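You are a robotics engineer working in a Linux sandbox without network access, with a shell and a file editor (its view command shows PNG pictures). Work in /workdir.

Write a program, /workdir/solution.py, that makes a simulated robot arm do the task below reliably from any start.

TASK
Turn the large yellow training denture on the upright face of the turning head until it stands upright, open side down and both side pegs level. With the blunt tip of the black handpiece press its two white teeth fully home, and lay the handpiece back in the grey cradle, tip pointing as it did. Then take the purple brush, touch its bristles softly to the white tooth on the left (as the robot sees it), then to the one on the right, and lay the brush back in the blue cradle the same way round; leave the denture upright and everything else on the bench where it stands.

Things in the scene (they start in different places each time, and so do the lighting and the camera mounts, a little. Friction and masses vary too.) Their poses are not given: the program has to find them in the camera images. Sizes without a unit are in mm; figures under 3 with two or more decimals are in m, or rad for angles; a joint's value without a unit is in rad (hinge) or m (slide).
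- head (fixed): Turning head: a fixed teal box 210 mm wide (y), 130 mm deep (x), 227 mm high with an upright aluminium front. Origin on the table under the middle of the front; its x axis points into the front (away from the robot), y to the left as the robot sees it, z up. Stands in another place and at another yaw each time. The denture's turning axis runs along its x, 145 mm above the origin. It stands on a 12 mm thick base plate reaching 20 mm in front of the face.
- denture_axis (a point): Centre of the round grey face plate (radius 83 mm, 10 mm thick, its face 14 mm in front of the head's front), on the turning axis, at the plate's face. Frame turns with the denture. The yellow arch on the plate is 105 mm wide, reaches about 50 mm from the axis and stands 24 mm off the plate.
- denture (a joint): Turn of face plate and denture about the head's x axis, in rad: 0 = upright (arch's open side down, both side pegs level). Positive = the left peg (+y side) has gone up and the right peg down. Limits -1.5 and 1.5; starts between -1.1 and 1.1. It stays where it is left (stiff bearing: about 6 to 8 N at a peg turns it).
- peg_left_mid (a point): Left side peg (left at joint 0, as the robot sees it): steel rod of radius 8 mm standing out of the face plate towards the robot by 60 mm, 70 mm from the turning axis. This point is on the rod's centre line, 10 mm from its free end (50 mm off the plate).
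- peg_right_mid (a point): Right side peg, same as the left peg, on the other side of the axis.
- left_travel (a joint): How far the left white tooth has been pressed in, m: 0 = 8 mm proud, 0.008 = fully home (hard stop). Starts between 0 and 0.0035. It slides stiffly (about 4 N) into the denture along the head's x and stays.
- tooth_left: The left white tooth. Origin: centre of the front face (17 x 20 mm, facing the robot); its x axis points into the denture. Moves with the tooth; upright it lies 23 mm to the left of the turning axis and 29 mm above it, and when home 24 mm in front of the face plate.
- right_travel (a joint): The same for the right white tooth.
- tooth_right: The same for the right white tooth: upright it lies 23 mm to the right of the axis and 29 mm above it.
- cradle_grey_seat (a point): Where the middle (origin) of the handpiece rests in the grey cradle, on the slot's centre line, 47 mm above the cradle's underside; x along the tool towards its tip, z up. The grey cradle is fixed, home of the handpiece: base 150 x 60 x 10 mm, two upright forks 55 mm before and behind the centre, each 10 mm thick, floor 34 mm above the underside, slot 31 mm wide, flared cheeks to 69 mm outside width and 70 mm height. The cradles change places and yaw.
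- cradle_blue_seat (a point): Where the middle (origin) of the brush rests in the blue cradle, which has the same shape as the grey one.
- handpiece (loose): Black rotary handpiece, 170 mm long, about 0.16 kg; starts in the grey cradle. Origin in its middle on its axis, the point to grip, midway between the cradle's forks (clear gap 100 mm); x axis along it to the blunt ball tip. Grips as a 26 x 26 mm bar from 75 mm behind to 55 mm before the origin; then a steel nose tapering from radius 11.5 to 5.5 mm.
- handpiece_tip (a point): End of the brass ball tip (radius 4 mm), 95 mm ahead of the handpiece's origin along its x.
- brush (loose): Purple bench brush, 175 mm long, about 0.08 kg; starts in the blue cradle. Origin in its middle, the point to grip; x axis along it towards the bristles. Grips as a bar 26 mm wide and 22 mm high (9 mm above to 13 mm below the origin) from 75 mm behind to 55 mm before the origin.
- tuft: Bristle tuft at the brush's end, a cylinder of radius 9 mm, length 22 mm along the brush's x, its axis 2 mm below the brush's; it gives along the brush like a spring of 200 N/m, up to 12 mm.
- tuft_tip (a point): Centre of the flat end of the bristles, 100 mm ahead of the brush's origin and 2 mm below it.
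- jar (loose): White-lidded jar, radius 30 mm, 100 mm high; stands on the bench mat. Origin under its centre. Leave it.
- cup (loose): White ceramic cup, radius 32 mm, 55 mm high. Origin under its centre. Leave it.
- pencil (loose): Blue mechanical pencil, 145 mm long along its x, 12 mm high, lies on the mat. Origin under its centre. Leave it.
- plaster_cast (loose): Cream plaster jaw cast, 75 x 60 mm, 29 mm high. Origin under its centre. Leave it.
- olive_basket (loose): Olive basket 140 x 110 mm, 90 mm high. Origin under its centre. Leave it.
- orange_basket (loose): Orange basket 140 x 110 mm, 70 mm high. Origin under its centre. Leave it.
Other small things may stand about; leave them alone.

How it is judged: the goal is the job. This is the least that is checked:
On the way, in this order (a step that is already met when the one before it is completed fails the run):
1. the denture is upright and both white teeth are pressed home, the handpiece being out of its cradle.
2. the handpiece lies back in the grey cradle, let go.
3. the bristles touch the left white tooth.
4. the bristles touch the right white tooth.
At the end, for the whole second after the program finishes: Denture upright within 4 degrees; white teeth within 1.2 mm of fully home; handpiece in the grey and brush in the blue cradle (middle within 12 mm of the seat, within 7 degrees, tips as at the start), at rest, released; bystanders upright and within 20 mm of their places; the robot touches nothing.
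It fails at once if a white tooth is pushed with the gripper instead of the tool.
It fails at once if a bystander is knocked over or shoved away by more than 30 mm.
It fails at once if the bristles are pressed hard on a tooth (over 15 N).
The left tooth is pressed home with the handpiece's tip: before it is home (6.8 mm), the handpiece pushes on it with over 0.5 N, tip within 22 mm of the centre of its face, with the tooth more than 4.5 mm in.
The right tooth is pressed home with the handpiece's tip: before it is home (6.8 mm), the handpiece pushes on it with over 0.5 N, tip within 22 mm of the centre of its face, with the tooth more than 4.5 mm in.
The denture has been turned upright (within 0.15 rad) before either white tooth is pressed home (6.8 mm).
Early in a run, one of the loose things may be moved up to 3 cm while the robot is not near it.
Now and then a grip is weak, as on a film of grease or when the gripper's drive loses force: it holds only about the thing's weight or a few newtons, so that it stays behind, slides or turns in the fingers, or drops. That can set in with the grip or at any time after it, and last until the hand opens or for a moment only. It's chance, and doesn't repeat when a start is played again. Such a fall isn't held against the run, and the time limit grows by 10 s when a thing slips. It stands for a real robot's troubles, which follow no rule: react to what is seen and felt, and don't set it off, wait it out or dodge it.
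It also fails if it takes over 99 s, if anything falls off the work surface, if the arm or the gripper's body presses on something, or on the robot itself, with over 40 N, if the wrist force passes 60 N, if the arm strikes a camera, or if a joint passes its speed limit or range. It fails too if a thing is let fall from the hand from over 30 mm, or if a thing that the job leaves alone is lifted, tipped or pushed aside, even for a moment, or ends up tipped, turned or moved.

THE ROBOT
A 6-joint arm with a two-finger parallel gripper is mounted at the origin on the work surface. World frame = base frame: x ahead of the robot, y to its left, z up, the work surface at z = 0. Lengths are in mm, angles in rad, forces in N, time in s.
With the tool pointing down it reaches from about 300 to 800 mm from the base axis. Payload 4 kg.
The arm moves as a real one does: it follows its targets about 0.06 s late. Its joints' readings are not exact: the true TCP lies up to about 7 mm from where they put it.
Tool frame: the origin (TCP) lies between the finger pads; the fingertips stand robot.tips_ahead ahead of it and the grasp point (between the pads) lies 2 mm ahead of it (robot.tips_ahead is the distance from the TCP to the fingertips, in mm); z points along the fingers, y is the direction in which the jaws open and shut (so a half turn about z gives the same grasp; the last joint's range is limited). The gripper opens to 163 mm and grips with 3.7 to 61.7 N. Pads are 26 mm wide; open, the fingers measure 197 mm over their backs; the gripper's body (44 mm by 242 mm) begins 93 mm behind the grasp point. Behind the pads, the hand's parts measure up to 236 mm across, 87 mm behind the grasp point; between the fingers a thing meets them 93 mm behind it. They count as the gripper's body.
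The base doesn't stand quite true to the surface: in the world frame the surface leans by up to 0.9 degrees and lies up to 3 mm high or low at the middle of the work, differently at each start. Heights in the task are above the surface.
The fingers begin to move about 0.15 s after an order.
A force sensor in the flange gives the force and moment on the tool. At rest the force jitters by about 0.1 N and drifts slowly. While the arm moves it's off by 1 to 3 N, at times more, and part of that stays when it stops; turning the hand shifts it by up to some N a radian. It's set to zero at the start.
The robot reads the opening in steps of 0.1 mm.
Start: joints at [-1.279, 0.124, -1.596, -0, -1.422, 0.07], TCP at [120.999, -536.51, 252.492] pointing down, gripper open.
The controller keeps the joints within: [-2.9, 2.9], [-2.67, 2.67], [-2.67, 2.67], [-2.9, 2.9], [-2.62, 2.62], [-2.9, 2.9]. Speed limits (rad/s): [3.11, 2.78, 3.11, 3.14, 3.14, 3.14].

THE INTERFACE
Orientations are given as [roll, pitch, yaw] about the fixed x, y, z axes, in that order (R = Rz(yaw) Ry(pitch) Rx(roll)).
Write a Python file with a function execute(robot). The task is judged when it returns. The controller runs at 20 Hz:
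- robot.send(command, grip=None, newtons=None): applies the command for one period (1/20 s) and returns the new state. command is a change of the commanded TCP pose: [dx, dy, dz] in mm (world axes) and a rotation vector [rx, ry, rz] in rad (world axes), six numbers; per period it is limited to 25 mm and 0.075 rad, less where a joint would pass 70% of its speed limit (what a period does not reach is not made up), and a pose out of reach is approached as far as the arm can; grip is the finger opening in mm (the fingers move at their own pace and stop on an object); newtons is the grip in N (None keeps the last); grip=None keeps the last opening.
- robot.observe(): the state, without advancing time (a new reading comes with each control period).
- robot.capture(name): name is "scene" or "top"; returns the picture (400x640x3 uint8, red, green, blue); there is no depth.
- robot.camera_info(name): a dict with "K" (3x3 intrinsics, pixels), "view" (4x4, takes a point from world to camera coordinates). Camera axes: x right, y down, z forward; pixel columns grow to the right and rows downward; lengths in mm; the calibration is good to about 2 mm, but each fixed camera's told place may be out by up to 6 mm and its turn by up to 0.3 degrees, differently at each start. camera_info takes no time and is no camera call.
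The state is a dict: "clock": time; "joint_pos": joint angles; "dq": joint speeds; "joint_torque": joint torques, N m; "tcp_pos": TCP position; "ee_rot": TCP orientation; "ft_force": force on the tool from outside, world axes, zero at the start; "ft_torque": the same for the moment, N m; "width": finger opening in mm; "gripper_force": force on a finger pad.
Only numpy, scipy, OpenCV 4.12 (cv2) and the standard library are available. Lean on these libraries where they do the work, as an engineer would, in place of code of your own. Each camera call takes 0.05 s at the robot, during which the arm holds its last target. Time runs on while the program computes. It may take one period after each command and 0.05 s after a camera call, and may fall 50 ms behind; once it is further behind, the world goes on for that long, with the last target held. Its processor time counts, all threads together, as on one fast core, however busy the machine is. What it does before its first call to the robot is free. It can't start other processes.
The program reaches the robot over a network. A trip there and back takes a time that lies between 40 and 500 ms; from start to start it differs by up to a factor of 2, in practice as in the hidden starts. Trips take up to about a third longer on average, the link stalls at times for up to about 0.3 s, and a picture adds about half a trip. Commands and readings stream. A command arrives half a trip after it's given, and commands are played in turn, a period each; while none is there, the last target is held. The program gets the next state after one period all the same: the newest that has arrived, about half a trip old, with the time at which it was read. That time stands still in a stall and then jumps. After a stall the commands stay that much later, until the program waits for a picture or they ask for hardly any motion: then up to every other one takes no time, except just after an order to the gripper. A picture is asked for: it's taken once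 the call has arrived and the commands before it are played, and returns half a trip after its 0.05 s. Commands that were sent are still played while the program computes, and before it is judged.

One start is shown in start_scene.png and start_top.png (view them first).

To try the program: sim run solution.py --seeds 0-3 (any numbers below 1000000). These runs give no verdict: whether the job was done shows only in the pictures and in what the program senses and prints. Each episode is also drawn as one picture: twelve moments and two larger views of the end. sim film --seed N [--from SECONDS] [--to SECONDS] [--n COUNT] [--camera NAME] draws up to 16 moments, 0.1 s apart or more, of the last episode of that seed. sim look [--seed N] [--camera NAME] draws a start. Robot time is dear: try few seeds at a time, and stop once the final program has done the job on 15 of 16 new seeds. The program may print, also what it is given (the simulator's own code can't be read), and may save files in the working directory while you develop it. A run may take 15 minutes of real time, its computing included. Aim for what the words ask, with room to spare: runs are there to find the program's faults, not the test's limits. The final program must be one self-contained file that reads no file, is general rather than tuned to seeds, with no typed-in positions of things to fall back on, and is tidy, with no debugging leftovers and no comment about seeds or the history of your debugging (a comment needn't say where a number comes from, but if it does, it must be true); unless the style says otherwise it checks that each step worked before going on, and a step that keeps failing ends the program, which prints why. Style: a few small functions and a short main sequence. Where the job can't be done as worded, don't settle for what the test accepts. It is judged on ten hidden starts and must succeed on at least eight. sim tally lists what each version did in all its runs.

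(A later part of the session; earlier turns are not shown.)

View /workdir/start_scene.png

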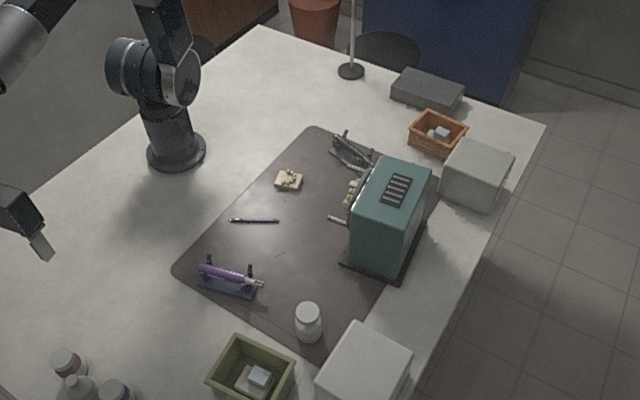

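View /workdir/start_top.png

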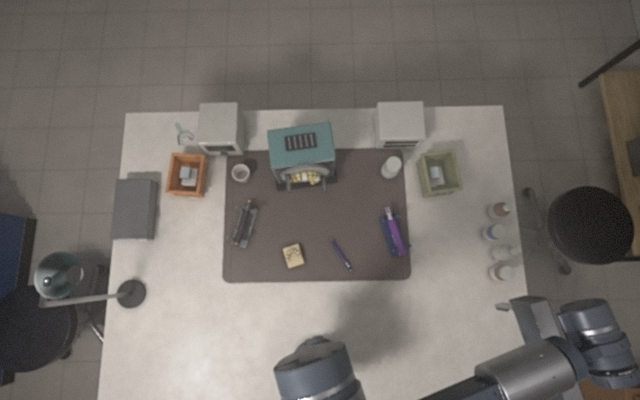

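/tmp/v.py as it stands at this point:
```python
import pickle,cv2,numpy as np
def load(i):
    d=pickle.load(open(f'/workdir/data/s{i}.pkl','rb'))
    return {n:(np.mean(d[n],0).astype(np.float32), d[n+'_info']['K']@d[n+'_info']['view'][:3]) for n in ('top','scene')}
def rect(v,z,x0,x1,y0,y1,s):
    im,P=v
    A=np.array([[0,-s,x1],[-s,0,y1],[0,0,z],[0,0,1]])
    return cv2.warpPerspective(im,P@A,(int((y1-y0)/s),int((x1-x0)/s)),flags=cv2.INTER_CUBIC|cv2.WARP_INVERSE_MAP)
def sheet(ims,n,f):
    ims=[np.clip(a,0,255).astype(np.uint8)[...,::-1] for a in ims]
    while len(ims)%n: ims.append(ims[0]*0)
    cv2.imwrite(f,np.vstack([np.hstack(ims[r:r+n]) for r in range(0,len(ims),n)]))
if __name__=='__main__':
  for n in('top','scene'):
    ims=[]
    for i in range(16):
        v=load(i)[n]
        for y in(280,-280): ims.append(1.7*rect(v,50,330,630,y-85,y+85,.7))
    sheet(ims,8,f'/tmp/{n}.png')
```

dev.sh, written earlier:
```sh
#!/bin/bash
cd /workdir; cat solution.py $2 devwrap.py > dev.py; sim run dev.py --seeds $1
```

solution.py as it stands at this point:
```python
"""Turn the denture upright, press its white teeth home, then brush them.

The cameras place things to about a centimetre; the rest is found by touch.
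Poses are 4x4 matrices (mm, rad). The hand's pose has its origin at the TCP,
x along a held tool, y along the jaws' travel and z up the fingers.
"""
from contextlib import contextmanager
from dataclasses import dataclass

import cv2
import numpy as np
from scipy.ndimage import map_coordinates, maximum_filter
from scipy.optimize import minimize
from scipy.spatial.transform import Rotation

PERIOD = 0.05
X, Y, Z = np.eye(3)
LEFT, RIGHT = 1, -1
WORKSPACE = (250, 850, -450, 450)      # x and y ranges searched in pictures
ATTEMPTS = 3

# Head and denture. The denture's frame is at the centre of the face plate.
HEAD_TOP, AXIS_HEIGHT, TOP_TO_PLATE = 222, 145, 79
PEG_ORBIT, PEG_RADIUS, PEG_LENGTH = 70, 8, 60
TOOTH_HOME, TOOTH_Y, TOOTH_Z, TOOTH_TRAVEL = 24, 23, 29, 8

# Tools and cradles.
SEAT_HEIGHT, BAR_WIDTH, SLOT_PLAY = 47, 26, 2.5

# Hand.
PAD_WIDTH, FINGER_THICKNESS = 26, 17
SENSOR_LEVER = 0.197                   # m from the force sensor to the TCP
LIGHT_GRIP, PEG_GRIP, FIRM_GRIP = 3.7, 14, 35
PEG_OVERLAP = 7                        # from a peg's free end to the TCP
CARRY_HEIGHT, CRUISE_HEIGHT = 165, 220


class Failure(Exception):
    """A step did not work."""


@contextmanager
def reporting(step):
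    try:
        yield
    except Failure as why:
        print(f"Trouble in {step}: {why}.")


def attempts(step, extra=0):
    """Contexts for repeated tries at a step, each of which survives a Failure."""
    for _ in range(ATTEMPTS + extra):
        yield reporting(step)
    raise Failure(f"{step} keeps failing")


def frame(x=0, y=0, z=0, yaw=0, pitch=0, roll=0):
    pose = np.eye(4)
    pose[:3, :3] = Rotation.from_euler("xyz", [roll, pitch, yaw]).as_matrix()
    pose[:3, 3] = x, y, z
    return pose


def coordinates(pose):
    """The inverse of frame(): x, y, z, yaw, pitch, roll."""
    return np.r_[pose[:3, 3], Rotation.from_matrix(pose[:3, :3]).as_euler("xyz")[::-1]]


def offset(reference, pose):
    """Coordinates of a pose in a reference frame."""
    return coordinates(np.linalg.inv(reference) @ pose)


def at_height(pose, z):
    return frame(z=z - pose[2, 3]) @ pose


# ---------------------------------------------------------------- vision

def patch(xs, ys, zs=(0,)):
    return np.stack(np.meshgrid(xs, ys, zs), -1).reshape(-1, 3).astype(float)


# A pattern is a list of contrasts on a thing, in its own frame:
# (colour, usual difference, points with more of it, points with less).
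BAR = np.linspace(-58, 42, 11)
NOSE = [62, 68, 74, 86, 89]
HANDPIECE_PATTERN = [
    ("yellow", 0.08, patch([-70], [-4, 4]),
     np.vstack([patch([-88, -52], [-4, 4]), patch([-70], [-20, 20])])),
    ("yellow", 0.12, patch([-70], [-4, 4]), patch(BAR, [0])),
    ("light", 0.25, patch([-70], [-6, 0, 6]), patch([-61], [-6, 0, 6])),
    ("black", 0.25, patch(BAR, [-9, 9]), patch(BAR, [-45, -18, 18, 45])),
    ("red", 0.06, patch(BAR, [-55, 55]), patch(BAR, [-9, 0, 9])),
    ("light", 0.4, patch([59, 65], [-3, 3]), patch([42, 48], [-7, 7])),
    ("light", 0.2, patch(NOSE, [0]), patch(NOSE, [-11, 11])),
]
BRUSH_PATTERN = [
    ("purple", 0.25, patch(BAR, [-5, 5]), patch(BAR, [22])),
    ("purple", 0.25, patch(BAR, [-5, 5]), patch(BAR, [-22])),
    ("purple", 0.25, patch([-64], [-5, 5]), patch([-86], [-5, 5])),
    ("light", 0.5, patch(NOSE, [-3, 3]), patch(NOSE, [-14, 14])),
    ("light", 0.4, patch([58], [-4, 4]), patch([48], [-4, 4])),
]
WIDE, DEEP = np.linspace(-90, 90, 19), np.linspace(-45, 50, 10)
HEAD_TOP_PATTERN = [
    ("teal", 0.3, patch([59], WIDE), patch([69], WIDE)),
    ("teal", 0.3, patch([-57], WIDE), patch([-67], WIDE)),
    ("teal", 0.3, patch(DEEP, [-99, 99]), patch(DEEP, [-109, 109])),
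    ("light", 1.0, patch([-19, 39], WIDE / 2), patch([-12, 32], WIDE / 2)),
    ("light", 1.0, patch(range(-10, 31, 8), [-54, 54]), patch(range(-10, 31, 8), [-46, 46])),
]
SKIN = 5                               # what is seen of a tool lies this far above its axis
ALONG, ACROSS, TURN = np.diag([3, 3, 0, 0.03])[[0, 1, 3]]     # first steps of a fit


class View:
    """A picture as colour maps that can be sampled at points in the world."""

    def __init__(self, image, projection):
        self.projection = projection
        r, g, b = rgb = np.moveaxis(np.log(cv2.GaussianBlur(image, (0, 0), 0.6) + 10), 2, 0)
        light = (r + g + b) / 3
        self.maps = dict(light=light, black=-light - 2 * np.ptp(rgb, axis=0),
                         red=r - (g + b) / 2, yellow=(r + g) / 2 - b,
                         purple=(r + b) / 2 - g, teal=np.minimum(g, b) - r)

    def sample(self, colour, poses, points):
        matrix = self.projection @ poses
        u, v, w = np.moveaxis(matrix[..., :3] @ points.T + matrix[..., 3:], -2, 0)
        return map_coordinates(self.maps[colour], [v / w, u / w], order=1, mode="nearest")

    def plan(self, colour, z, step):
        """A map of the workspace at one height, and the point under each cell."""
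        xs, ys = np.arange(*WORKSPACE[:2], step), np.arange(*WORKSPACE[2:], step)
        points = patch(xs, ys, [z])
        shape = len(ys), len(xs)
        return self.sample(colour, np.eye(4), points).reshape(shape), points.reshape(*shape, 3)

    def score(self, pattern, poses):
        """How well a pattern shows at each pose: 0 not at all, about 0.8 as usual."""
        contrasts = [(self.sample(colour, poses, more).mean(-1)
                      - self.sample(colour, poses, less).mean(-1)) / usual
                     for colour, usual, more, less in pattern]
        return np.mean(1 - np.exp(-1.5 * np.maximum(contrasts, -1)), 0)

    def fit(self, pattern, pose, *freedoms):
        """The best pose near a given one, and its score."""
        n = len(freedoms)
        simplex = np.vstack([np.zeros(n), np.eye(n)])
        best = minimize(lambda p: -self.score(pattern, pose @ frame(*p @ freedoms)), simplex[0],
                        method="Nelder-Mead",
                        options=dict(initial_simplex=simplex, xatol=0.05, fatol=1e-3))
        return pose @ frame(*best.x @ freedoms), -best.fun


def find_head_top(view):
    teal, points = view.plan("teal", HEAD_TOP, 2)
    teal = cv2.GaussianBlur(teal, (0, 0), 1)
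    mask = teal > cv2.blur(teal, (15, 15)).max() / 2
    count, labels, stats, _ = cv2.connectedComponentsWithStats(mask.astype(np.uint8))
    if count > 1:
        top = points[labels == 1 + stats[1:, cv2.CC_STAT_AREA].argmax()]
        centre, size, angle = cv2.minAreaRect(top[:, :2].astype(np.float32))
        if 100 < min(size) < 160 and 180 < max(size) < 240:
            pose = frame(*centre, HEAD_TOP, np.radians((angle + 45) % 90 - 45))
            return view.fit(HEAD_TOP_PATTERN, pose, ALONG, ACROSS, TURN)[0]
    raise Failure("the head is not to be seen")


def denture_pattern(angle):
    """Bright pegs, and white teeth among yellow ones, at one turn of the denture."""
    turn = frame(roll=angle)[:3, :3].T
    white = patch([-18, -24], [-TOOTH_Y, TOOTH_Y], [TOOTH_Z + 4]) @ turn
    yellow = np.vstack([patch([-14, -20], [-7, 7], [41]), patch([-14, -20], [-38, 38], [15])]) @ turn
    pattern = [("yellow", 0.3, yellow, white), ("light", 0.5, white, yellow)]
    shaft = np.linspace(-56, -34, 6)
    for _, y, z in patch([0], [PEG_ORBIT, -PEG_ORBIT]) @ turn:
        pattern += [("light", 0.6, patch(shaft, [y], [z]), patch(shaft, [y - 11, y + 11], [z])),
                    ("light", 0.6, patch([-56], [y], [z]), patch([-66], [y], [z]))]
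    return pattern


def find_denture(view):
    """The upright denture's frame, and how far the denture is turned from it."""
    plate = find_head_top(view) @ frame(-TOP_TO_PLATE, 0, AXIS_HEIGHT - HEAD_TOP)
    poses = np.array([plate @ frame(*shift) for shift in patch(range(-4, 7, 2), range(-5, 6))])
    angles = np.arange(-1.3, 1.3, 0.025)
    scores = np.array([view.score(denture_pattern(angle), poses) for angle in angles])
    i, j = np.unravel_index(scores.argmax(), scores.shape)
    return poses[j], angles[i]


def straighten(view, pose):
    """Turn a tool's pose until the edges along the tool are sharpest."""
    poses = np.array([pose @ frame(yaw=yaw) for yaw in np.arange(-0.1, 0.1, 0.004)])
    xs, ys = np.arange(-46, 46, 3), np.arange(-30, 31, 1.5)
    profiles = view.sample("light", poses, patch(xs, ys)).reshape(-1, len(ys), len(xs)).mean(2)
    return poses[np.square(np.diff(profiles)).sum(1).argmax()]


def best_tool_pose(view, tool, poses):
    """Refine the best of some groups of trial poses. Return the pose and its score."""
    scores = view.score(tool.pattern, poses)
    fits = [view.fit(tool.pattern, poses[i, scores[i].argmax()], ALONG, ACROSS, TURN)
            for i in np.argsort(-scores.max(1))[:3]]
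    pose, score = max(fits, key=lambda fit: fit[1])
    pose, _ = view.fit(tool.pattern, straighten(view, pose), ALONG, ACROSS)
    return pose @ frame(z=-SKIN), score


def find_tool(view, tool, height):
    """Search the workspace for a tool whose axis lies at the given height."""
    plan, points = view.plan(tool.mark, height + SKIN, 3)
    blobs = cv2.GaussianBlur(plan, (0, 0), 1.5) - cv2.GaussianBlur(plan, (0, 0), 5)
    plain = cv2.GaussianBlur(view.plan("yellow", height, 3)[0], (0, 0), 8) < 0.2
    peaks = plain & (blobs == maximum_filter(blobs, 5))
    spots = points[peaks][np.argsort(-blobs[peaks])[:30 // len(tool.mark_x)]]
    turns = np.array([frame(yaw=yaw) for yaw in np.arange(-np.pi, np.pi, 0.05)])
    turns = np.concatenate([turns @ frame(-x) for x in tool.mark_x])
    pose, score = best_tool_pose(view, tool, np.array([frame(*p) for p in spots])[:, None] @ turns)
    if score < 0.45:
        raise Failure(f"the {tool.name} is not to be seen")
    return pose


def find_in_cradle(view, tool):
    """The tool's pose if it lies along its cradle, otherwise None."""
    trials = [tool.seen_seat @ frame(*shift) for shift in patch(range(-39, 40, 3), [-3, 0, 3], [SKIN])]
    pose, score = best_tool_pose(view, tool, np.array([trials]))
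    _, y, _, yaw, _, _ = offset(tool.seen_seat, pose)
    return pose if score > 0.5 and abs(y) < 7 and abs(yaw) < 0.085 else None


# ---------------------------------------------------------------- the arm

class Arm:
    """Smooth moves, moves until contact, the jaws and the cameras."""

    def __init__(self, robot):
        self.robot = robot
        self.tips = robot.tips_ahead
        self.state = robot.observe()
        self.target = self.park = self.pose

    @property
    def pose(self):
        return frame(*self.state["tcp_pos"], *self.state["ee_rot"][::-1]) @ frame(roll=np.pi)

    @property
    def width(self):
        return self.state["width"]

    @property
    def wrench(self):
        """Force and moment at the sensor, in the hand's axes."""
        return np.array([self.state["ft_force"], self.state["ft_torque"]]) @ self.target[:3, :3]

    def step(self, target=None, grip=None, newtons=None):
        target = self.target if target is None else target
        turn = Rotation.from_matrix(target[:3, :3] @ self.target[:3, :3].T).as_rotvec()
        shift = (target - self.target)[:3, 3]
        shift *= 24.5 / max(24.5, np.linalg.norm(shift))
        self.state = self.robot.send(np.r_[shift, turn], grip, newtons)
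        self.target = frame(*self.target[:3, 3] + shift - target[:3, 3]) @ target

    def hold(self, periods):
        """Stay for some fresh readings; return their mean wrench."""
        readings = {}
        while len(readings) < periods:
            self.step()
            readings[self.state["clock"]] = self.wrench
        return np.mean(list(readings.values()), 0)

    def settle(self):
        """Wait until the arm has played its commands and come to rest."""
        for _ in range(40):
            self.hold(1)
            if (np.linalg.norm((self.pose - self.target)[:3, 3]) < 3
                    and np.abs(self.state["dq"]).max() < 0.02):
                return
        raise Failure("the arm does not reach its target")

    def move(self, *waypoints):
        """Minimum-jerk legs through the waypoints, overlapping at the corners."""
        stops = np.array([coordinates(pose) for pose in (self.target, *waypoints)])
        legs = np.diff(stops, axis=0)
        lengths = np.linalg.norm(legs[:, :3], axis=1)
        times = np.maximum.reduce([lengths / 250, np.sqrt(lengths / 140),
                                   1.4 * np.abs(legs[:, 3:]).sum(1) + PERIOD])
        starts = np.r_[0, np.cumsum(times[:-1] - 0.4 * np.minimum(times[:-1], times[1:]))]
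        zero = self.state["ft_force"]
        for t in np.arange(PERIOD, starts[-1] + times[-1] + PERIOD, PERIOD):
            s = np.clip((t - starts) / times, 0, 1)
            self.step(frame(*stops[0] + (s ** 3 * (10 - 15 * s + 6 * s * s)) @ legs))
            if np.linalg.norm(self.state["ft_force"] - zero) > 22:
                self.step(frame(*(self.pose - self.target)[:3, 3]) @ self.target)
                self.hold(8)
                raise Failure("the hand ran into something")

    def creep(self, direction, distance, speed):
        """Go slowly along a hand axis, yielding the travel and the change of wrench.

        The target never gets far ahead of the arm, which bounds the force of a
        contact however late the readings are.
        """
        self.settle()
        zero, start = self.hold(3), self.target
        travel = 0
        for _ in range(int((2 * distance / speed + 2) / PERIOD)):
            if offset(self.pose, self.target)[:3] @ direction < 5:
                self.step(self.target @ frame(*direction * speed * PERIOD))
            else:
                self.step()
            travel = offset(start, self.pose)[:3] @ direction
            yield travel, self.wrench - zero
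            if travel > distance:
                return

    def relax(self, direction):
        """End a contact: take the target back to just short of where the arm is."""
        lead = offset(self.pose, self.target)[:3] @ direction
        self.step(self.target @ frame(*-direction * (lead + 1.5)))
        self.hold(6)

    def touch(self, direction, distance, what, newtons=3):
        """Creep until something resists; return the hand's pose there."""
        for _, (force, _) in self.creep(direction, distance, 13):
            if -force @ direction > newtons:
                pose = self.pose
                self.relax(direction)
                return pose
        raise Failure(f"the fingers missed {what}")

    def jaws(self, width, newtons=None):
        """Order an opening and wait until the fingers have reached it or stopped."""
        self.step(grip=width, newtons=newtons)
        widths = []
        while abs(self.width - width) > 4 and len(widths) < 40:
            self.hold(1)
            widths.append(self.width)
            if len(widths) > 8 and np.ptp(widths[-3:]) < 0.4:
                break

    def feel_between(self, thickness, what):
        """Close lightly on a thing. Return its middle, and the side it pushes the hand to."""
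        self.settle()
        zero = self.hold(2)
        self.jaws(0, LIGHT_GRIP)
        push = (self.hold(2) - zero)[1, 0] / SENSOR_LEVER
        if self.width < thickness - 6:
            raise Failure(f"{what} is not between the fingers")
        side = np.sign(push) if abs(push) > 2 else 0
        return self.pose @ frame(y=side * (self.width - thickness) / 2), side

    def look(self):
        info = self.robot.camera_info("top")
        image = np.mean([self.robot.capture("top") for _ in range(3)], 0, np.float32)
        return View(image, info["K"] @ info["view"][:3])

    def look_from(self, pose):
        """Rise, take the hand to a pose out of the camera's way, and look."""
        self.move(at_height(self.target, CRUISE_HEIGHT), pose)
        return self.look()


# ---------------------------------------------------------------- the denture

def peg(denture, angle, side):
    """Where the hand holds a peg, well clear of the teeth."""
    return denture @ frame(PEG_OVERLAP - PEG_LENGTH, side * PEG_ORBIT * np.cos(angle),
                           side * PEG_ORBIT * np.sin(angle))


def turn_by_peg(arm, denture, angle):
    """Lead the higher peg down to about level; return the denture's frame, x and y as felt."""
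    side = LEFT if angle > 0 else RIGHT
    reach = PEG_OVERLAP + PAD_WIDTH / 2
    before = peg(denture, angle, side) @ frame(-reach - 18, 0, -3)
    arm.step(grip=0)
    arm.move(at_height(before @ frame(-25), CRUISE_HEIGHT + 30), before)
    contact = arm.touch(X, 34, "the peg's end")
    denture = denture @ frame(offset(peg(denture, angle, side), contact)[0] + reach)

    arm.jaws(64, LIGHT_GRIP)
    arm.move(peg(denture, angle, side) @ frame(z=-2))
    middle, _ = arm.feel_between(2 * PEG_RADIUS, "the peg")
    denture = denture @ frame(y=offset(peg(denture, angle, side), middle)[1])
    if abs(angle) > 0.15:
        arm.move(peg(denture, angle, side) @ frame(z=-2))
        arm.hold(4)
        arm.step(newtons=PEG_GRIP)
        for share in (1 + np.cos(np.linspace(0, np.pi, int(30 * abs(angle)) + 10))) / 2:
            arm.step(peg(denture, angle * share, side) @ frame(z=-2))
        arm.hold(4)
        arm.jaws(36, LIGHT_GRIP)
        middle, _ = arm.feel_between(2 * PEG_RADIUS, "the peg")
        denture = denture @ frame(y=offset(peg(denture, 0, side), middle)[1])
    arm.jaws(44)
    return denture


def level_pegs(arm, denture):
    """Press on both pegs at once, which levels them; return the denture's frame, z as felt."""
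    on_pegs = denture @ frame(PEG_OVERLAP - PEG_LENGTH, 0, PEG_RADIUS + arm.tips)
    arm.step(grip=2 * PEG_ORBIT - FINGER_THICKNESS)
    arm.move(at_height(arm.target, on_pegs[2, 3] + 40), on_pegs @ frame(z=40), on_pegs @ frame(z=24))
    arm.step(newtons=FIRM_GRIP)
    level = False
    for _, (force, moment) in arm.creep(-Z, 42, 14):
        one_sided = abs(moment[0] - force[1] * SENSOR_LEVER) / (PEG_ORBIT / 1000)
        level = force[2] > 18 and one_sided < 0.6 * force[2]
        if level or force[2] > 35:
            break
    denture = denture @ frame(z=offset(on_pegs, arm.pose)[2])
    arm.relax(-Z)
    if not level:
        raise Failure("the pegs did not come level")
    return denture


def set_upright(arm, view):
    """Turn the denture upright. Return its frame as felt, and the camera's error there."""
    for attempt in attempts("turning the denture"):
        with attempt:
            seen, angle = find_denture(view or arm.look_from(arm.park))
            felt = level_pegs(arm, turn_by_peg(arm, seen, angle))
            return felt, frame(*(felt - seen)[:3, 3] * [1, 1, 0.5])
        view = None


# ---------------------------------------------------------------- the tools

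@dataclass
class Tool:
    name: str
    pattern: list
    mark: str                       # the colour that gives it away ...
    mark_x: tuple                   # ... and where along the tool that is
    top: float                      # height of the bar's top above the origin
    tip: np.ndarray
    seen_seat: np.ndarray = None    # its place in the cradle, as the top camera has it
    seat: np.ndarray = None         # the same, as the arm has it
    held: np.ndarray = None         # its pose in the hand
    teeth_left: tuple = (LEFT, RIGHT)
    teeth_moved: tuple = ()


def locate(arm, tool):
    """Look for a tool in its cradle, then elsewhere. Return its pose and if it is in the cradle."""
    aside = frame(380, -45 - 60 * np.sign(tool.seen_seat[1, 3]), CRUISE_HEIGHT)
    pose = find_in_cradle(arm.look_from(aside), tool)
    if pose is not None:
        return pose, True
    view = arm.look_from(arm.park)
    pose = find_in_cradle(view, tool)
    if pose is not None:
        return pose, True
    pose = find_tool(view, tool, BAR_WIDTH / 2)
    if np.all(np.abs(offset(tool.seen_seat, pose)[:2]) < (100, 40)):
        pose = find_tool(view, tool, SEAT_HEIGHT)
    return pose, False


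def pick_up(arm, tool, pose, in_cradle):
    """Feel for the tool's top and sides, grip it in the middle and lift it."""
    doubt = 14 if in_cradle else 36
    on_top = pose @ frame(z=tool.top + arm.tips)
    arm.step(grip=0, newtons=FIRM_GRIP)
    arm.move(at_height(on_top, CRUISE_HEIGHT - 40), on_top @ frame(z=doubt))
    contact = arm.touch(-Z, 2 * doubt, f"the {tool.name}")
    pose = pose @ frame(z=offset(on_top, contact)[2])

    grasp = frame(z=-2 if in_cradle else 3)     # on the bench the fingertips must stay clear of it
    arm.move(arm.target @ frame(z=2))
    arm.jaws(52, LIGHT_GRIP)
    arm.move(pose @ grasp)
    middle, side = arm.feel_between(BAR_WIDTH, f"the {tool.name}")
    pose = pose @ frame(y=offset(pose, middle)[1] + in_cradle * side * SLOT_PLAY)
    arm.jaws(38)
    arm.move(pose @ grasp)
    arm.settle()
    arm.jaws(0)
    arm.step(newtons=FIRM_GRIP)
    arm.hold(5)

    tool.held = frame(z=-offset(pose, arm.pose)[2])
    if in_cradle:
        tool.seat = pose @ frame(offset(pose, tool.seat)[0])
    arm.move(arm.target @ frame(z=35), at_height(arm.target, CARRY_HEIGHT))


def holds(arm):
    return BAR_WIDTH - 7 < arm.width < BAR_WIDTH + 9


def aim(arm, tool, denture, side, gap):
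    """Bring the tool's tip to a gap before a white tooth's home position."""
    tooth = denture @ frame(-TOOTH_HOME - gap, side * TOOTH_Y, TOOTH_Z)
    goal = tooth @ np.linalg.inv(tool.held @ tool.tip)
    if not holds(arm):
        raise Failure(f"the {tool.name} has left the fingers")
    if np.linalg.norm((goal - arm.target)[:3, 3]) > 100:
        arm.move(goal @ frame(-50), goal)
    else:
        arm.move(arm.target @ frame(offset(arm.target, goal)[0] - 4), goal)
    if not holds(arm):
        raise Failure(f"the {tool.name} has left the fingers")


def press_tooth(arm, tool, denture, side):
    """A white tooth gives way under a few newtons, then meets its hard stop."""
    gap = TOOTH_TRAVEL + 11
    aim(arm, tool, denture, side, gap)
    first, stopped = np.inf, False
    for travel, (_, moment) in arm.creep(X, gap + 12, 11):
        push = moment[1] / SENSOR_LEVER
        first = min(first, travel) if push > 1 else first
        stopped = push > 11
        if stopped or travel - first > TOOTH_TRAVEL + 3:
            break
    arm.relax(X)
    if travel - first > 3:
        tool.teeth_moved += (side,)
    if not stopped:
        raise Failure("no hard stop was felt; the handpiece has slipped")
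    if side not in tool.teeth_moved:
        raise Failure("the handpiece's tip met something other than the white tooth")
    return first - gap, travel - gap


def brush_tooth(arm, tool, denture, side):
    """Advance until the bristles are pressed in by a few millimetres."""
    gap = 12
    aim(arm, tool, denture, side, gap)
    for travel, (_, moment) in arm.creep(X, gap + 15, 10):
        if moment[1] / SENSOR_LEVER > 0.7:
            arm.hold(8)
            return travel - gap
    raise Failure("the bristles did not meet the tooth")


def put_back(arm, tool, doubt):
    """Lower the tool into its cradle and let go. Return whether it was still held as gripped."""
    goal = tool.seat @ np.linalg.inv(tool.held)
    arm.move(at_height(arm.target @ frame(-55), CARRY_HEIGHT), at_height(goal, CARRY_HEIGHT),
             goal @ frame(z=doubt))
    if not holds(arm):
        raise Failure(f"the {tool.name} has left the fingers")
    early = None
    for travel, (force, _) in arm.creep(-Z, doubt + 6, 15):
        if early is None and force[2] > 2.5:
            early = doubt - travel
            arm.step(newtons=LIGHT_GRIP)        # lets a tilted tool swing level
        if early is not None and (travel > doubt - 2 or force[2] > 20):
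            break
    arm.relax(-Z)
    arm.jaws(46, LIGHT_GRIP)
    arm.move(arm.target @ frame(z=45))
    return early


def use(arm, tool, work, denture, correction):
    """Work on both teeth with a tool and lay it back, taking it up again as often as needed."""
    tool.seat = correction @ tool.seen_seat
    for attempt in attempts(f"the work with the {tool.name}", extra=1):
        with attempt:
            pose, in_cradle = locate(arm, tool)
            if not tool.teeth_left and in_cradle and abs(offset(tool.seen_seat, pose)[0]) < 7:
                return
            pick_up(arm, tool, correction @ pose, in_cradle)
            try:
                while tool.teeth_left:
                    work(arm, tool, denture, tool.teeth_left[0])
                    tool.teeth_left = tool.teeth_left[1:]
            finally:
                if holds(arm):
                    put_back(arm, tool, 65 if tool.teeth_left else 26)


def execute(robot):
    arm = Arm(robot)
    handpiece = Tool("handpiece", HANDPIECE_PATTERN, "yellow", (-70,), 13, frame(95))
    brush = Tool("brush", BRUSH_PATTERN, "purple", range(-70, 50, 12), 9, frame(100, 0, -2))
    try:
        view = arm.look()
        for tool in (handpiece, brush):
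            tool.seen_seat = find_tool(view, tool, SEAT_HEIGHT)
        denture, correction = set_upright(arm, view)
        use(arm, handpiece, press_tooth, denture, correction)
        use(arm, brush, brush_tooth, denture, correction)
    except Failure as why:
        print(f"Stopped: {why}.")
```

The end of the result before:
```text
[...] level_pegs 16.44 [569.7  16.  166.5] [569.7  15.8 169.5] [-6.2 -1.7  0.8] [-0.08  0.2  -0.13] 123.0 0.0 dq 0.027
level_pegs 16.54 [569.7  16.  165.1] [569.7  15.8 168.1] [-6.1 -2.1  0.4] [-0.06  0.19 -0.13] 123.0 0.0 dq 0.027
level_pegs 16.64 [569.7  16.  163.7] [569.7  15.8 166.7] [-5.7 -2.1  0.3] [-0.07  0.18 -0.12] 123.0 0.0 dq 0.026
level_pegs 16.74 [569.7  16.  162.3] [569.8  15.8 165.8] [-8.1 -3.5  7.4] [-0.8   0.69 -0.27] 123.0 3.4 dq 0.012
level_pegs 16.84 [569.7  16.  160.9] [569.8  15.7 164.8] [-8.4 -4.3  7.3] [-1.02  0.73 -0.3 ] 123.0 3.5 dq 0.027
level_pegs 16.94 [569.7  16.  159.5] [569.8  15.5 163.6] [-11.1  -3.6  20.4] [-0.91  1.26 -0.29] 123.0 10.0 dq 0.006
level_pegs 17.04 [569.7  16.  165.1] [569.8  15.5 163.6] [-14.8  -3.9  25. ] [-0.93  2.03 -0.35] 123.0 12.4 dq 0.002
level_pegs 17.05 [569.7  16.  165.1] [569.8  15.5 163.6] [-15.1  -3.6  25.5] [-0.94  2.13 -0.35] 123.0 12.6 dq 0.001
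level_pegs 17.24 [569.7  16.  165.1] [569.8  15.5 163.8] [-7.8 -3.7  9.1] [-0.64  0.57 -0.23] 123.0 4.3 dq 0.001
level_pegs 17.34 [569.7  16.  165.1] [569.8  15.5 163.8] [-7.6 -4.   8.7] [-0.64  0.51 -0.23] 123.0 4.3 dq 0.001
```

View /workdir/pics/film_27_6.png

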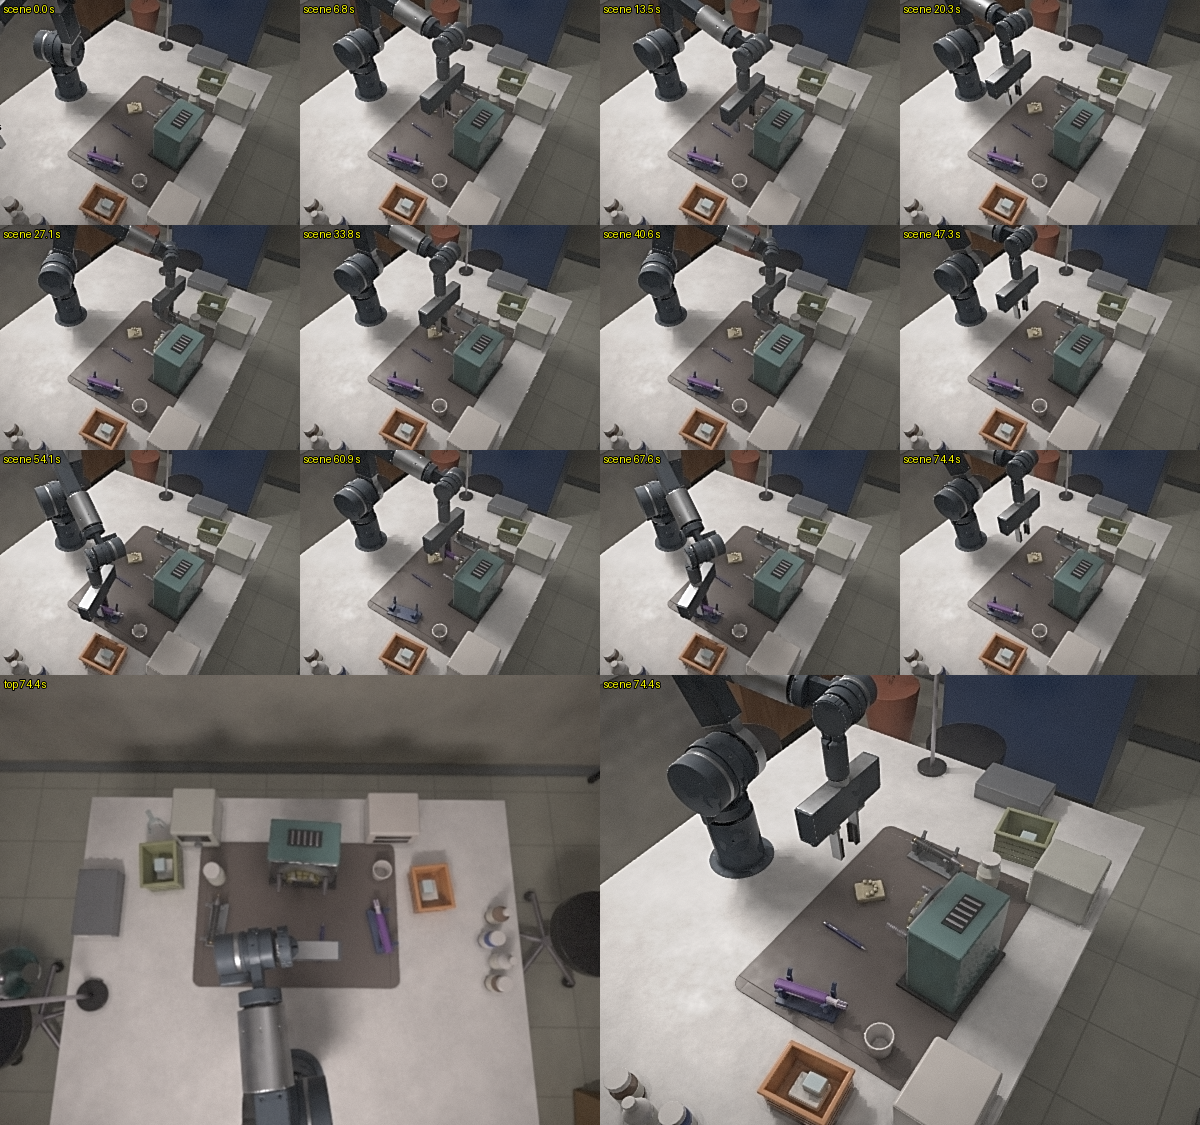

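```bash
cd /workdir; cat > /tmp/y.py <<'E'
import sys,time,glob; sys.path[:0]=['/tmp','/workdir']
from v import *; from solution import *
import solution as S
np.set_printoptions(precision=1,suppress=True,linewidth=200)
hp=Tool("handpiece", HANDPIECE_PATTERN, "yellow", (-70,), 13, frame(95));br=Tool("brush", BRUSH_PATTERN, "purple", range(-70, 50, 12), 9, frame(100, 0, -2))
YA=np.arange(-.1,.1,.003)
def st(view,pose,cols,xs,ys,p=2):
    poses=np.array([pose@frame(yaw=y) for y in YA]);t=0
    for c,w in cols:
        pr=view.sample(c,poses,patch(xs,ys)).reshape(-1,len(ys),len(xs)).mean(2); t=t+w*(np.abs(np.diff(pr))**p).sum(1)
    return np.degrees(YA[t.argmax()])
def sym(view,pose,terms):
    best=[]
    ys=np.arange(2,20,1.5)
    dys=np.arange(-5,5.1,.5)
    poses=np.array([[pose@frame(y=d,yaw=y) for d in dys] for y in YA]);t=0
    for c,xs in terms:
        a=view.sample(c,poses,patch(xs,ys))-view.sample(c,poses,patch(xs,-ys)); t=t+np.square(a).mean(-1)
    return np.degrees(YA[t.min(1).argmin()])
for tool in(br,hp):
  R=[]
  for i in range(16):
    v=load(i);V=View(*v['top']);W=View(*v['scene']);T=find_tool(V,tool,47)@frame(z=5)
    P,_=V.fit(tool.pattern,T,ALONG,ACROSS,TURN)
    c=np.array([T@frame(x,y) for x in range(-21,22,3) for y in range(-21,22,3)]);U=c[W.score(tool.pattern,c).argmax()]
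    a=np.arange
    R.append([T[1,3]>0,np.degrees(offset(T,P)[3]),st(V,T,[('light',1)],a(-46,46,3),a(-30,31,1.5)),st(V,T,[('light',1)],a(-70,56,3),a(-42,43,1.5)),st(V,T,[('purple',1)],a(-66,46,3),a(-30,31,1.5)),st(V,T,[('light',1),('purple',4),('yellow',4)],a(-66,46,3),a(-42,43,1.5)),
      sym(V,T,[('purple',a(-68,46,4))]),st(W,U,[('light',1)],a(-46,46,3),a(-60,31,1.5)),st(W,U,[('light',1),('purple',4),('yellow',4)],a(-66,46,3),a(-60,43,1.5))])
  R=np.array(R);print(R);print('vs scene',np.std(R[:,1:]-R[:,-1:],0).round(2).tolist(),np.std(R[:,1:]-R[:,-2:-1],0).round(2).tolist())
E
python3 /tmp/y.py
```

```text
[[ 1.   0.   0.1 -1.6 -2.1 -1.4 -2.1 -5.7 -2.8]
 [ 1.   0.7 -0.1 -1.3 -1.4 -0.4 -1.4 -1.3 -0.9]
 [ 1.   3.4 -0.1 -0.4 -0.6 -0.1 -0.7  4.4  0.1]
 [ 1.   0.3 -0.1  0.5  0.8  0.8  0.5  2.3  0.6]
 [ 1.   0.1 -0.1 -1.9 -3.  -2.3 -4.  -1.6 -1.8]
 [ 0.   0.9 -0.2 -0.1 -0.7 -0.2 -0.4 -2.1 -1.8]
 [ 0.  -0.2 -0.1 -0.1 -0.4 -0.4 -0.4 -1.3 -1.4]
 [ 1.  -0.4 -0.1 -1.4 -1.6 -1.1 -2.3 -1.4 -0.9]
 [ 0.  -1.2 -0.2  0.6  1.7  0.5  1.7 -0.2  0.1]
 [ 0.   0.2 -0.1  0.1 -0.1  0.1  0.6 -0.7 -0.1]
 [ 1.  -0.8 -0.1 -1.1 -1.9 -1.3 -1.9 -1.1 -0.9]
 [ 0.   1.9 -0.4  2.   2.5  2.2  2.9  2.7  2.7]
 [ 1.  -3.5 -0.1 -0.6 -0.7 -1.3 -1.9 -0.9 -1.8]
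 [ 1.   2.7 -0.1  0.1 -0.4  0.3 -0.7 -2.3 -1.8]
 [ 0.  -1.8 -0.1 -0.9  0.1 -0.7  0.6 -0.2 -1.1]
 [ 0.  -0.2 -0.1  1.5  3.4  2.2  4.6  1.8  1.5]]
vs scene [1.82, 1.43, 0.82, 0.96, 0.73, 1.31, 1.43, 0.0] [2.38, 2.35, 1.89, 1.86, 1.84, 2.11, 0.0, 1.43]
[[ 0.   0.9  0.3  2.9 -0.1  3.4  1.7  0.3  0.3]
 [ 0.  -0.3 -0.1 -0.1  0.3 -0.1 -0.1  0.3 -0.6]
 [ 0.  -0.  -0.1  0.1 -1.6  0.3 -4.7  0.1  0.3]
 [ 0.  -0.2  0.1  1.   0.5  1.1  1.1  0.5  0.3]
 [ 0.   1.1  0.1 -0.1  0.3 -0.1  2.2  1.   0.8]
 [ 1.   0.9 -0.1 -0.6 -1.3 -0.7  0.8  0.6  0.8]
 [ 1.   0.7 -0.1 -0.7  1.1 -0.9 -4.   3.2  0.8]
 [ 0.  -1.  -0.1 -0.4 -0.7 -0.2 -0.9 -0.7 -1.1]
 [ 1.  -0.5  0.5  0.1  1.1 -0.1  1.8  0.5  1. ]
 [ 1.   1.   0.1 -0.2 -2.8 -0.4 -1.6 -0.6  0.5]
 [ 0.   0.7  0.1  0.3 -4.9  0.5  3.6  0.3 -0.2]
 [ 1.   0.3 -0.1 -0.4  2.  -0.7  4.1  0.1  0.3]
 [ 0.  -0.9 -0.1 -0.2 -0.4 -0.1 -0.4  1.   0.5]
 [ 0.   0.2 -0.1  0.1 -1.8  0.3 -1.1  0.8  0.3]
 [ 1.   0.5 -0.1  0.5  1.   0.3  0.6 -5.2 -5.7]
 [ 1.  -0.   0.1  0.3  1.   0.3 -2.8  3.6  0.6]]
vs scene [1.66, 1.51, 1.82, 2.41, 1.88, 2.97, 0.96, 0.0] [1.94, 1.8, 2.09, 2.39, 2.14, 3.42, 0.0, 0.96]
```

```bash
cd /workdir; python3 - <<'E'
s=open('solution.py').read()
a=s.index('def straighten');b=s.index('def best_tool_pose')
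s=s[:a]+'''def straighten(view, pose):
    """Turn a tool's pose until the edges along the tool and its cradle are sharpest."""
    poses = np.array([pose @ frame(yaw=yaw) for yaw in np.arange(-0.1, 0.1, 0.004)])
    xs, ys = np.arange(-64, 46, 3), np.arange(-33, 34, 1.5)
    sharpness = 0
    for colour, weight in (("light", 1), ("purple", 4), ("yellow", 4)):
        profiles = view.sample(colour, poses, patch(xs, ys)).reshape(-1, len(ys), len(xs)).mean(2)
        sharpness += weight * np.square(np.diff(profiles)).sum(1)
    return poses[sharpness.argmax()]


'''+s[b:]
s=s.replace("""    _, y, _, yaw, _, _ = offset(tool.seen_seat, pose)
    return pose if score > 0.5 and abs(y) < 7 and abs(yaw) < 0.085 else None""","""    x, y, _, yaw, _, _ = offset(tool.seen_seat, pose)
    if score > 0.5 and abs(y) < 7 and abs(yaw) < 0.09:
        return tool.seen_seat @ frame(x)
    return None""")
s=s.replace("""    def creep(self, direction, distance, speed):""","""    def creep(self, direction, distance, speed, slower_after=np.inf):""")
s=s.replace("""        travel = 0
        for _ in range(int((2 * distance / speed + 2) / PERIOD)):
            if offset(self.pose, self.target)[:3] @ direction < 5:
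                self.step(self.target @ frame(*direction * speed * PERIOD))
            else:
                self.step()
""","""        max_lead = 5 - abs(direction[2])            # the arm is stiffest along z
        for _ in range(int((3 * distance / speed + 2) / PERIOD)):
            stride = speed * PERIOD
            if offset(start, self.target)[:3] @ direction > slower_after:
                stride /= 2.5
            if offset(self.pose, self.target)[:3] @ direction > max_lead:
                stride = 0
            self.step(self.target @ frame(*direction * stride))
""")
s=s.replace("self.move(at_height(self.target, CRUISE_HEIGHT), pose)","self.move(at_height(self.target, max(CARRY_HEIGHT, self.target[2, 3])), pose)")
s=s.replace("CARRY_HEIGHT, CRUISE_HEIGHT = 165, 220","CARRY_HEIGHT = 165").replace("CRUISE_HEIGHT + 30","arm.park[2, 3]").replace("CRUISE_HEIGHT - 40","CARRY_HEIGHT").replace("CRUISE_HEIGHT","CARRY_HEIGHT")
s=s.replace("""    arm.relax(-Z)
    if not level:""","""    arm.relax(-Z)
    arm.move(arm.target @ frame(z=15), arm.target @ frame(-50, 0, 20))
    if not level:""")
s=s.replace("""            seen, angle = find_denture(view or arm.look_from(arm.park))
""","""            if view is None:
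                arm.jaws(44)
                arm.move(arm.target @ frame(-45))
                view = arm.look_from(arm.park)
            seen, angle = find_denture(view)
""")
s=s.replace("ATTEMPTS = 3","ATTEMPTS = 5").replace("step, extra=0","step").replace("ATTEMPTS + extra","ATTEMPTS")
a=s.index('def pick_up');b=s.index('def press_tooth')
s=s[:a]+'''def holds(arm):
    return BAR_WIDTH - 7 < arm.width < BAR_WIDTH + 9


def check_held(arm, tool):
    if not holds(arm):
        raise Failure(f"the {tool.name} has left the fingers")


def grip_firmly(arm, tool):
    """Close on a tool, and start afresh if the fingers fall short of their force."""
    for attempt in attempts(f"gripping the {tool.name}"):
        with attempt:
            arm.jaws(0, LIGHT_GRIP)
            arm.step(newtons=FIRM_GRIP)
            arm.hold(8)
            if arm.state["gripper_force"] < FIRM_GRIP / 2:
                arm.jaws(40, LIGHT_GRIP)
                raise Failure("the grip is weak")
            return


def pick_up(arm, tool, pose, in_cradle):
    """Feel for the tool's top and sides, grip it in the middle and lift it."""
    yaw, bearing = coordinates(pose)[3], np.arctan2(pose[1, 3], pose[0, 3])
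    within_reach = np.clip(yaw, max(bearing, 0) - WRIST_RANGE, min(bearing, 0) + WRIST_RANGE)
    if abs(yaw - within_reach) > 0.45:
        raise Failure(f"the {tool.name} lies the wrong way round for the wrist")
    pose = pose @ frame(yaw=within_reach - yaw)

    doubt = 13 if in_cradle else 32
    on_top = pose @ frame(z=tool.top + arm.tips)
    arm.step(grip=0, newtons=FIRM_GRIP)
    arm.move(at_height(on_top, CARRY_HEIGHT - 25), on_top @ frame(z=doubt))
    contact = arm.touch(-Z, 2 * doubt + 15, f"the {tool.name}")
    pose = pose @ frame(z=offset(on_top, contact)[2])

    grasp = frame(z=-2 if in_cradle else 3)     # on the bench the fingertips must stay clear of it
    arm.step(arm.target @ frame(z=2))
    arm.jaws(48, LIGHT_GRIP)
    arm.move(pose @ grasp)
    middle, side = arm.feel_between(BAR_WIDTH, f"the {tool.name}")
    pose = pose @ frame(y=offset(pose, middle)[1] + in_cradle * side * SLOT_PLAY)
    if side:
        arm.jaws(arm.width + 12)
        arm.move(pose @ grasp)
        arm.settle()
    grip_firmly(arm, tool)

    tool.held = frame(z=-offset(pose, arm.pose)[2])
    if in_cradle:
        tool.seat = pose @ frame(offset(pose, tool.seat)[0])
    arm.move(arm.target @ frame(z=35), at_height(arm.target, CARRY_HEIGHT))


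def aim(arm, tool, denture, side, gap):
    """Bring the tool's tip to a gap before a white tooth's home position."""
    tooth = denture @ frame(-TOOTH_HOME - gap, side * TOOTH_Y, TOOTH_Z)
    goal = tooth @ np.linalg.inv(tool.held @ tool.tip)
    check_held(arm, tool)
    ahead, aside, _, yaw, _, _ = offset(goal, arm.target)
    if abs(aside) > 60 or abs(yaw) > 0.02:
        arm.move(goal @ frame(-50), goal)
    else:
        arm.move(arm.target @ frame(-ahead - 4), goal)
    check_held(arm, tool)


'''+s[b:]
a=s.index('def put_back');b=s.index('def execute')
s=s[:a]+'''def put_back(arm, tool, doubt):
    """Lower the tool into its cradle and let go. Return how much too soon it touched down."""
    goal = tool.seat @ np.linalg.inv(tool.held)
    arm.move(at_height(arm.target @ frame(-55), CARRY_HEIGHT), at_height(goal, CARRY_HEIGHT - 15),
             goal @ frame(z=doubt))
    check_held(arm, tool)
    early = None
    for travel, (force, _) in arm.creep(-Z, doubt + 5, 16, slower_after=doubt - 2):
        if early is None and force[2] > 2.5:
            early = doubt - travel
            arm.step(newtons=LIGHT_GRIP)        # lets a tilted tool swing level
        if early is not None and (travel > doubt - 2 or force[2] > 20):
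            break
    arm.relax(-Z)
    arm.jaws(46, LIGHT_GRIP)
    return early or 0


def use(arm, tool, work, denture, correction):
    """Work on both teeth with a tool and lay it back, taking it up again as often as needed."""
    tool.seat = correction @ tool.seen_seat
    teeth = [LEFT, RIGHT]
    for attempt in attempts(f"the work with the {tool.name}"):
        with attempt:
            if holds(arm):
                put_back(arm, tool, 62)
            pose, in_cradle = locate(arm, tool)
            if not teeth and in_cradle and abs(offset(tool.seen_seat, pose)[0]) < 7:
                return
            pick_up(arm, tool, correction @ pose, in_cradle)
            worked = list(teeth)
            for side in worked:
                work(arm, tool, denture, side)
                teeth.remove(side)
            if put_back(arm, tool, 26) > 6 and worked and work is brush_tooth:
                teeth = [LEFT, RIGHT]
                raise Failure("the brush had shifted in the fingers and may have missed the teeth")


'''+s[b:]
s=s.replace("    teeth_left: tuple = (LEFT, RIGHT)\n    teeth_moved: tuple = ()","    teeth_moved: tuple = ()         # the teeth that were felt to give way under it")
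s=s.replace("CARRY_HEIGHT = 165","CARRY_HEIGHT = 165\nWRIST_RANGE = 2.8")
s=s.replace("self.move(at_height(self.target, max(CARRY_HEIGHT, self.target[2, 3])), pose)","self.move(at_height(self.target, max(CARRY_HEIGHT, self.target[2, 3])), pose)")
open('solution.py','w').write(s)
E
sed -i 's/a(-66,46,3),a(-42,43,1.5)),$/a(-64,46,3),a(-33,34,1.5)),/' /tmp/y.py; python3 /tmp/y.py | grep vs
cat > inj.py <<'E'
_aim=aim; _n={}
def aim(arm,tool,denture,side,gap):
    _aim(arm,tool,denture,side,gap)
    k=_n[tool.name]=_n.get(tool.name,0)+1
    mode=int(abs(tool.seen_seat[0,3])*10)%1
    if tool.name==WHICH and k==AT:
        if MODE=='drop':
            arm.move(arm.target@frame(-20,yaw=0.5)); arm.jaws(40); arm.hold(10); arm.jaws(0); check_held(arm,tool)
        if MODE=='weak': arm.step(newtons=3.7)
E
(echo "WHICH,AT,MODE='handpiece',2,'drop'"; cat inj.py) > i1.py; (echo "WHICH,AT,MODE='brush',1,'drop'"; cat inj.py) > i2.py; (echo "WHICH,AT,MODE='handpiece',1,'weak'"; cat inj.py) > i3.py
./dev.sh 20 i1.py; ./dev.sh 21 i2.py; ./dev.sh 22 i3.py
```

```text
vs scene [1.72, 1.63, 1.09, 1.17, 1.1, 1.31, 1.59, 0.0] [2.4, 2.36, 1.92, 1.87, 1.92, 2.06, 0.0, 1.59]
vs scene [1.67, 1.54, 1.84, 2.22, 1.79, 2.79, 0.94, 0.0] [1.91, 1.8, 2.06, 2.15, 2.0, 3.2, 0.0, 0.94]
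seed 20: stopped at 27.82 s: the program stopped with an error, or used up its computing time (27.82 s, 0.23 s of it while the program computed)
  peaks (forces smoothed over 0.04 s; joint_speed as a share of its limit): {'wrist_N': 28.66, 'joint_speed': 0.39}
  printed:
    Traceback (most recent call last):
      File "/workdir/dev.py", line 673, in execute
        try: _ex(robot)
             ~~~^^^^^^^
      File "/workdir/dev.py", line 625, in execute
        use(arm, handpiece, press_tooth, denture, correction)
        ~~~^^^^^^^^^^^^^^^^^^^^^^^^^^^^^^^^^^^^^^^^^^^^^^^^^^
      File "/workdir/dev.py", line 609, in use
        work(arm, tool, denture, side)
        ~~~~^^^^^^^^^^^^^^^^^^^^^^^^^^
      File "/workdir/dev.py", line 654, in g
        r=f(*a,**k); _CALLS.append((name,t,r)); print('%5.1f-%5.1f %s %s'%(t,_now(),name,_fmt(r))); return r
      File "/workdir/dev.py", line 548, in press_tooth
        aim(arm, tool, denture, side, gap)
        ~~~^^^^^^^^^^^^^^^^^^^^^^^^^^^^^^^
      File "/workdir/dev.py", line 633, in aim
        k=_n[tool.name]=_n.get(tool.name,0)+1
                        ^^^^^^
    AttributeError: 'str' object has no attribute 'get'
    log 1799228176462_17643
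      0.0-  0.0 find_tool [456.3 234.6 47.0 | 17.1 0.0]
      0.0-  0.0 find_tool [467.4 -267.5 47.0 | -7.8 0.0]
      0.0-  0.0 find_denture ([613.8 -5.8 145.0 | 0.9 0.0], 0.37)
      4.0-  5.9   touch [534.9 57.7 168.4 | 0.9 -0.1]
      6.9-  7.9   feel ([555.1 59.8 169.8 | 0.9 -0.1], 1.00)
      9.9- 10.7   feel ([554.7 65.4 143.7 | 0.8 -0.1], 1.00)
      0.0- 11.1 turn_by_peg [608.8 -3.8 145.0 | 0.9 0.0]
     11.1- 16.3 level_pegs [608.8 -3.8 140.8 | 0.9 0.0]
     16.3- 17.5 locate ([456.2 234.5 47.0 | 17.1 0.0], True)
     20.0- 21.9   touch [451.3 236.2 70.5 | 17.1 -0.1]
     23.0- 24.1   feel ([450.8 235.8 41.9 | 17.1 -0.0], 0)
     17.5- 26.1 pick_up None
seed 20 drawn, picture: /workdir/pics/film_28_20.png
1 run
seed 21: ran (10.67 s, 0.21 s of it while the program computed)
  peaks (forces smoothed over 0.04 s; joint_speed as a share of its limit): {'wrist_N': 1.06, 'joint_speed': 0.16}
  printed:
    log 1799228212485_18595
      0.0-  0.0 find_tool [475.6 292.3 47.0 | -14.8 0.0]
      0.0-  0.0 find_tool [485.5 -246.0 47.0 | 5.4 0.0]
      0.0-  0.0 find_denture FAIL the head is not to be seen
    Trouble in turning the denture: the head is not to be seen.
      2.9-  2.9 find_denture FAIL the head is not to be seen
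    Trouble in turning the denture: the head is not to be seen.
      4.8-  4.8 find_denture FAIL the head is not to be seen
    Trouble in turning the denture: the head is not to be seen.
      6.7-  6.7 find_denture FAIL the head is not to be seen
    Trouble in turning the denture: the head is not to be seen.
      8.6-  8.6 find_denture FAIL the head is not to be seen
    Trouble in turning the denture: the head is not to be seen.
    Stopped: turning the denture keeps failing.
seed 21 drawn, picture: /workdir/pics/film_29_21.png
1 run
seed 22: stopped at 29.98 s: the program stopped with an error, or used up its computing time (29.98 s, 0.27 s of it while the program computed)
  peaks (forces smoothed over 0.04 s; joint_speed as a share of its limit): {'wrist_N': 33.31, 'joint_speed': 0.38}
  printed:
    Traceback (most recent call last):
      File "/workdir/dev.py", line 673, in execute
        try: _ex(robot)
             ~~~^^^^^^^
      File "/workdir/dev.py", line 625, in execute
        use(arm, handpiece, press_tooth, denture, correction)
        ~~~^^^^^^^^^^^^^^^^^^^^^^^^^^^^^^^^^^^^^^^^^^^^^^^^^^
      File "/workdir/dev.py", line 609, in use
        work(arm, tool, denture, side)
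        ~~~~^^^^^^^^^^^^^^^^^^^^^^^^^^
      File "/workdir/dev.py", line 654, in g
        r=f(*a,**k); _CALLS.append((name,t,r)); print('%5.1f-%5.1f %s %s'%(t,_now(),name,_fmt(r))); return r
      File "/workdir/dev.py", line 548, in press_tooth
        aim(arm, tool, denture, side, gap)
        ~~~^^^^^^^^^^^^^^^^^^^^^^^^^^^^^^^
      File "/workdir/dev.py", line 633, in aim
        k=_n[tool.name]=_n.get(tool.name,0)+1
                        ^^^^^^
    AttributeError: 'str' object has no attribute 'get'
    log 1799228228546_19933
      0.0-  0.0 find_tool [463.5 282.6 47.0 | 10.9 0.0]
      0.0-  0.0 find_tool [437.5 -257.1 47.0 | -16.4 0.0]
      0.0-  0.0 find_denture ([617.3 -38.2 145.0 | 4.5 0.0], 0.27)
      4.1-  6.4   touch [536.7 22.6 161.8 | 4.5 -0.0]
      7.5-  8.6   feel ([556.5 27.3 163.1 | 4.5 -0.1], 1.00)
     10.5- 11.3   feel ([556.1 29.5 143.8 | 4.5 -0.1], 0)
      0.0- 11.8 turn_by_peg [614.5 -36.1 145.0 | 4.5 0.0]
     11.8- 17.6 level_pegs [614.5 -36.1 138.3 | 4.5 0.0]
     17.6- 18.7 locate ([463.5 282.6 47.0 | 10.9 0.0], True)
     21.6- 23.7   touch [460.8 284.3 70.2 | 10.9 -0.1]
     24.8- 26.0   feel ([460.4 283.7 41.5 | 10.9 -0.0], 0)
     18.7- 28.0 pick_up None
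seed 22 drawn, picture: /workdir/pics/film_30_22.png
1 run
```

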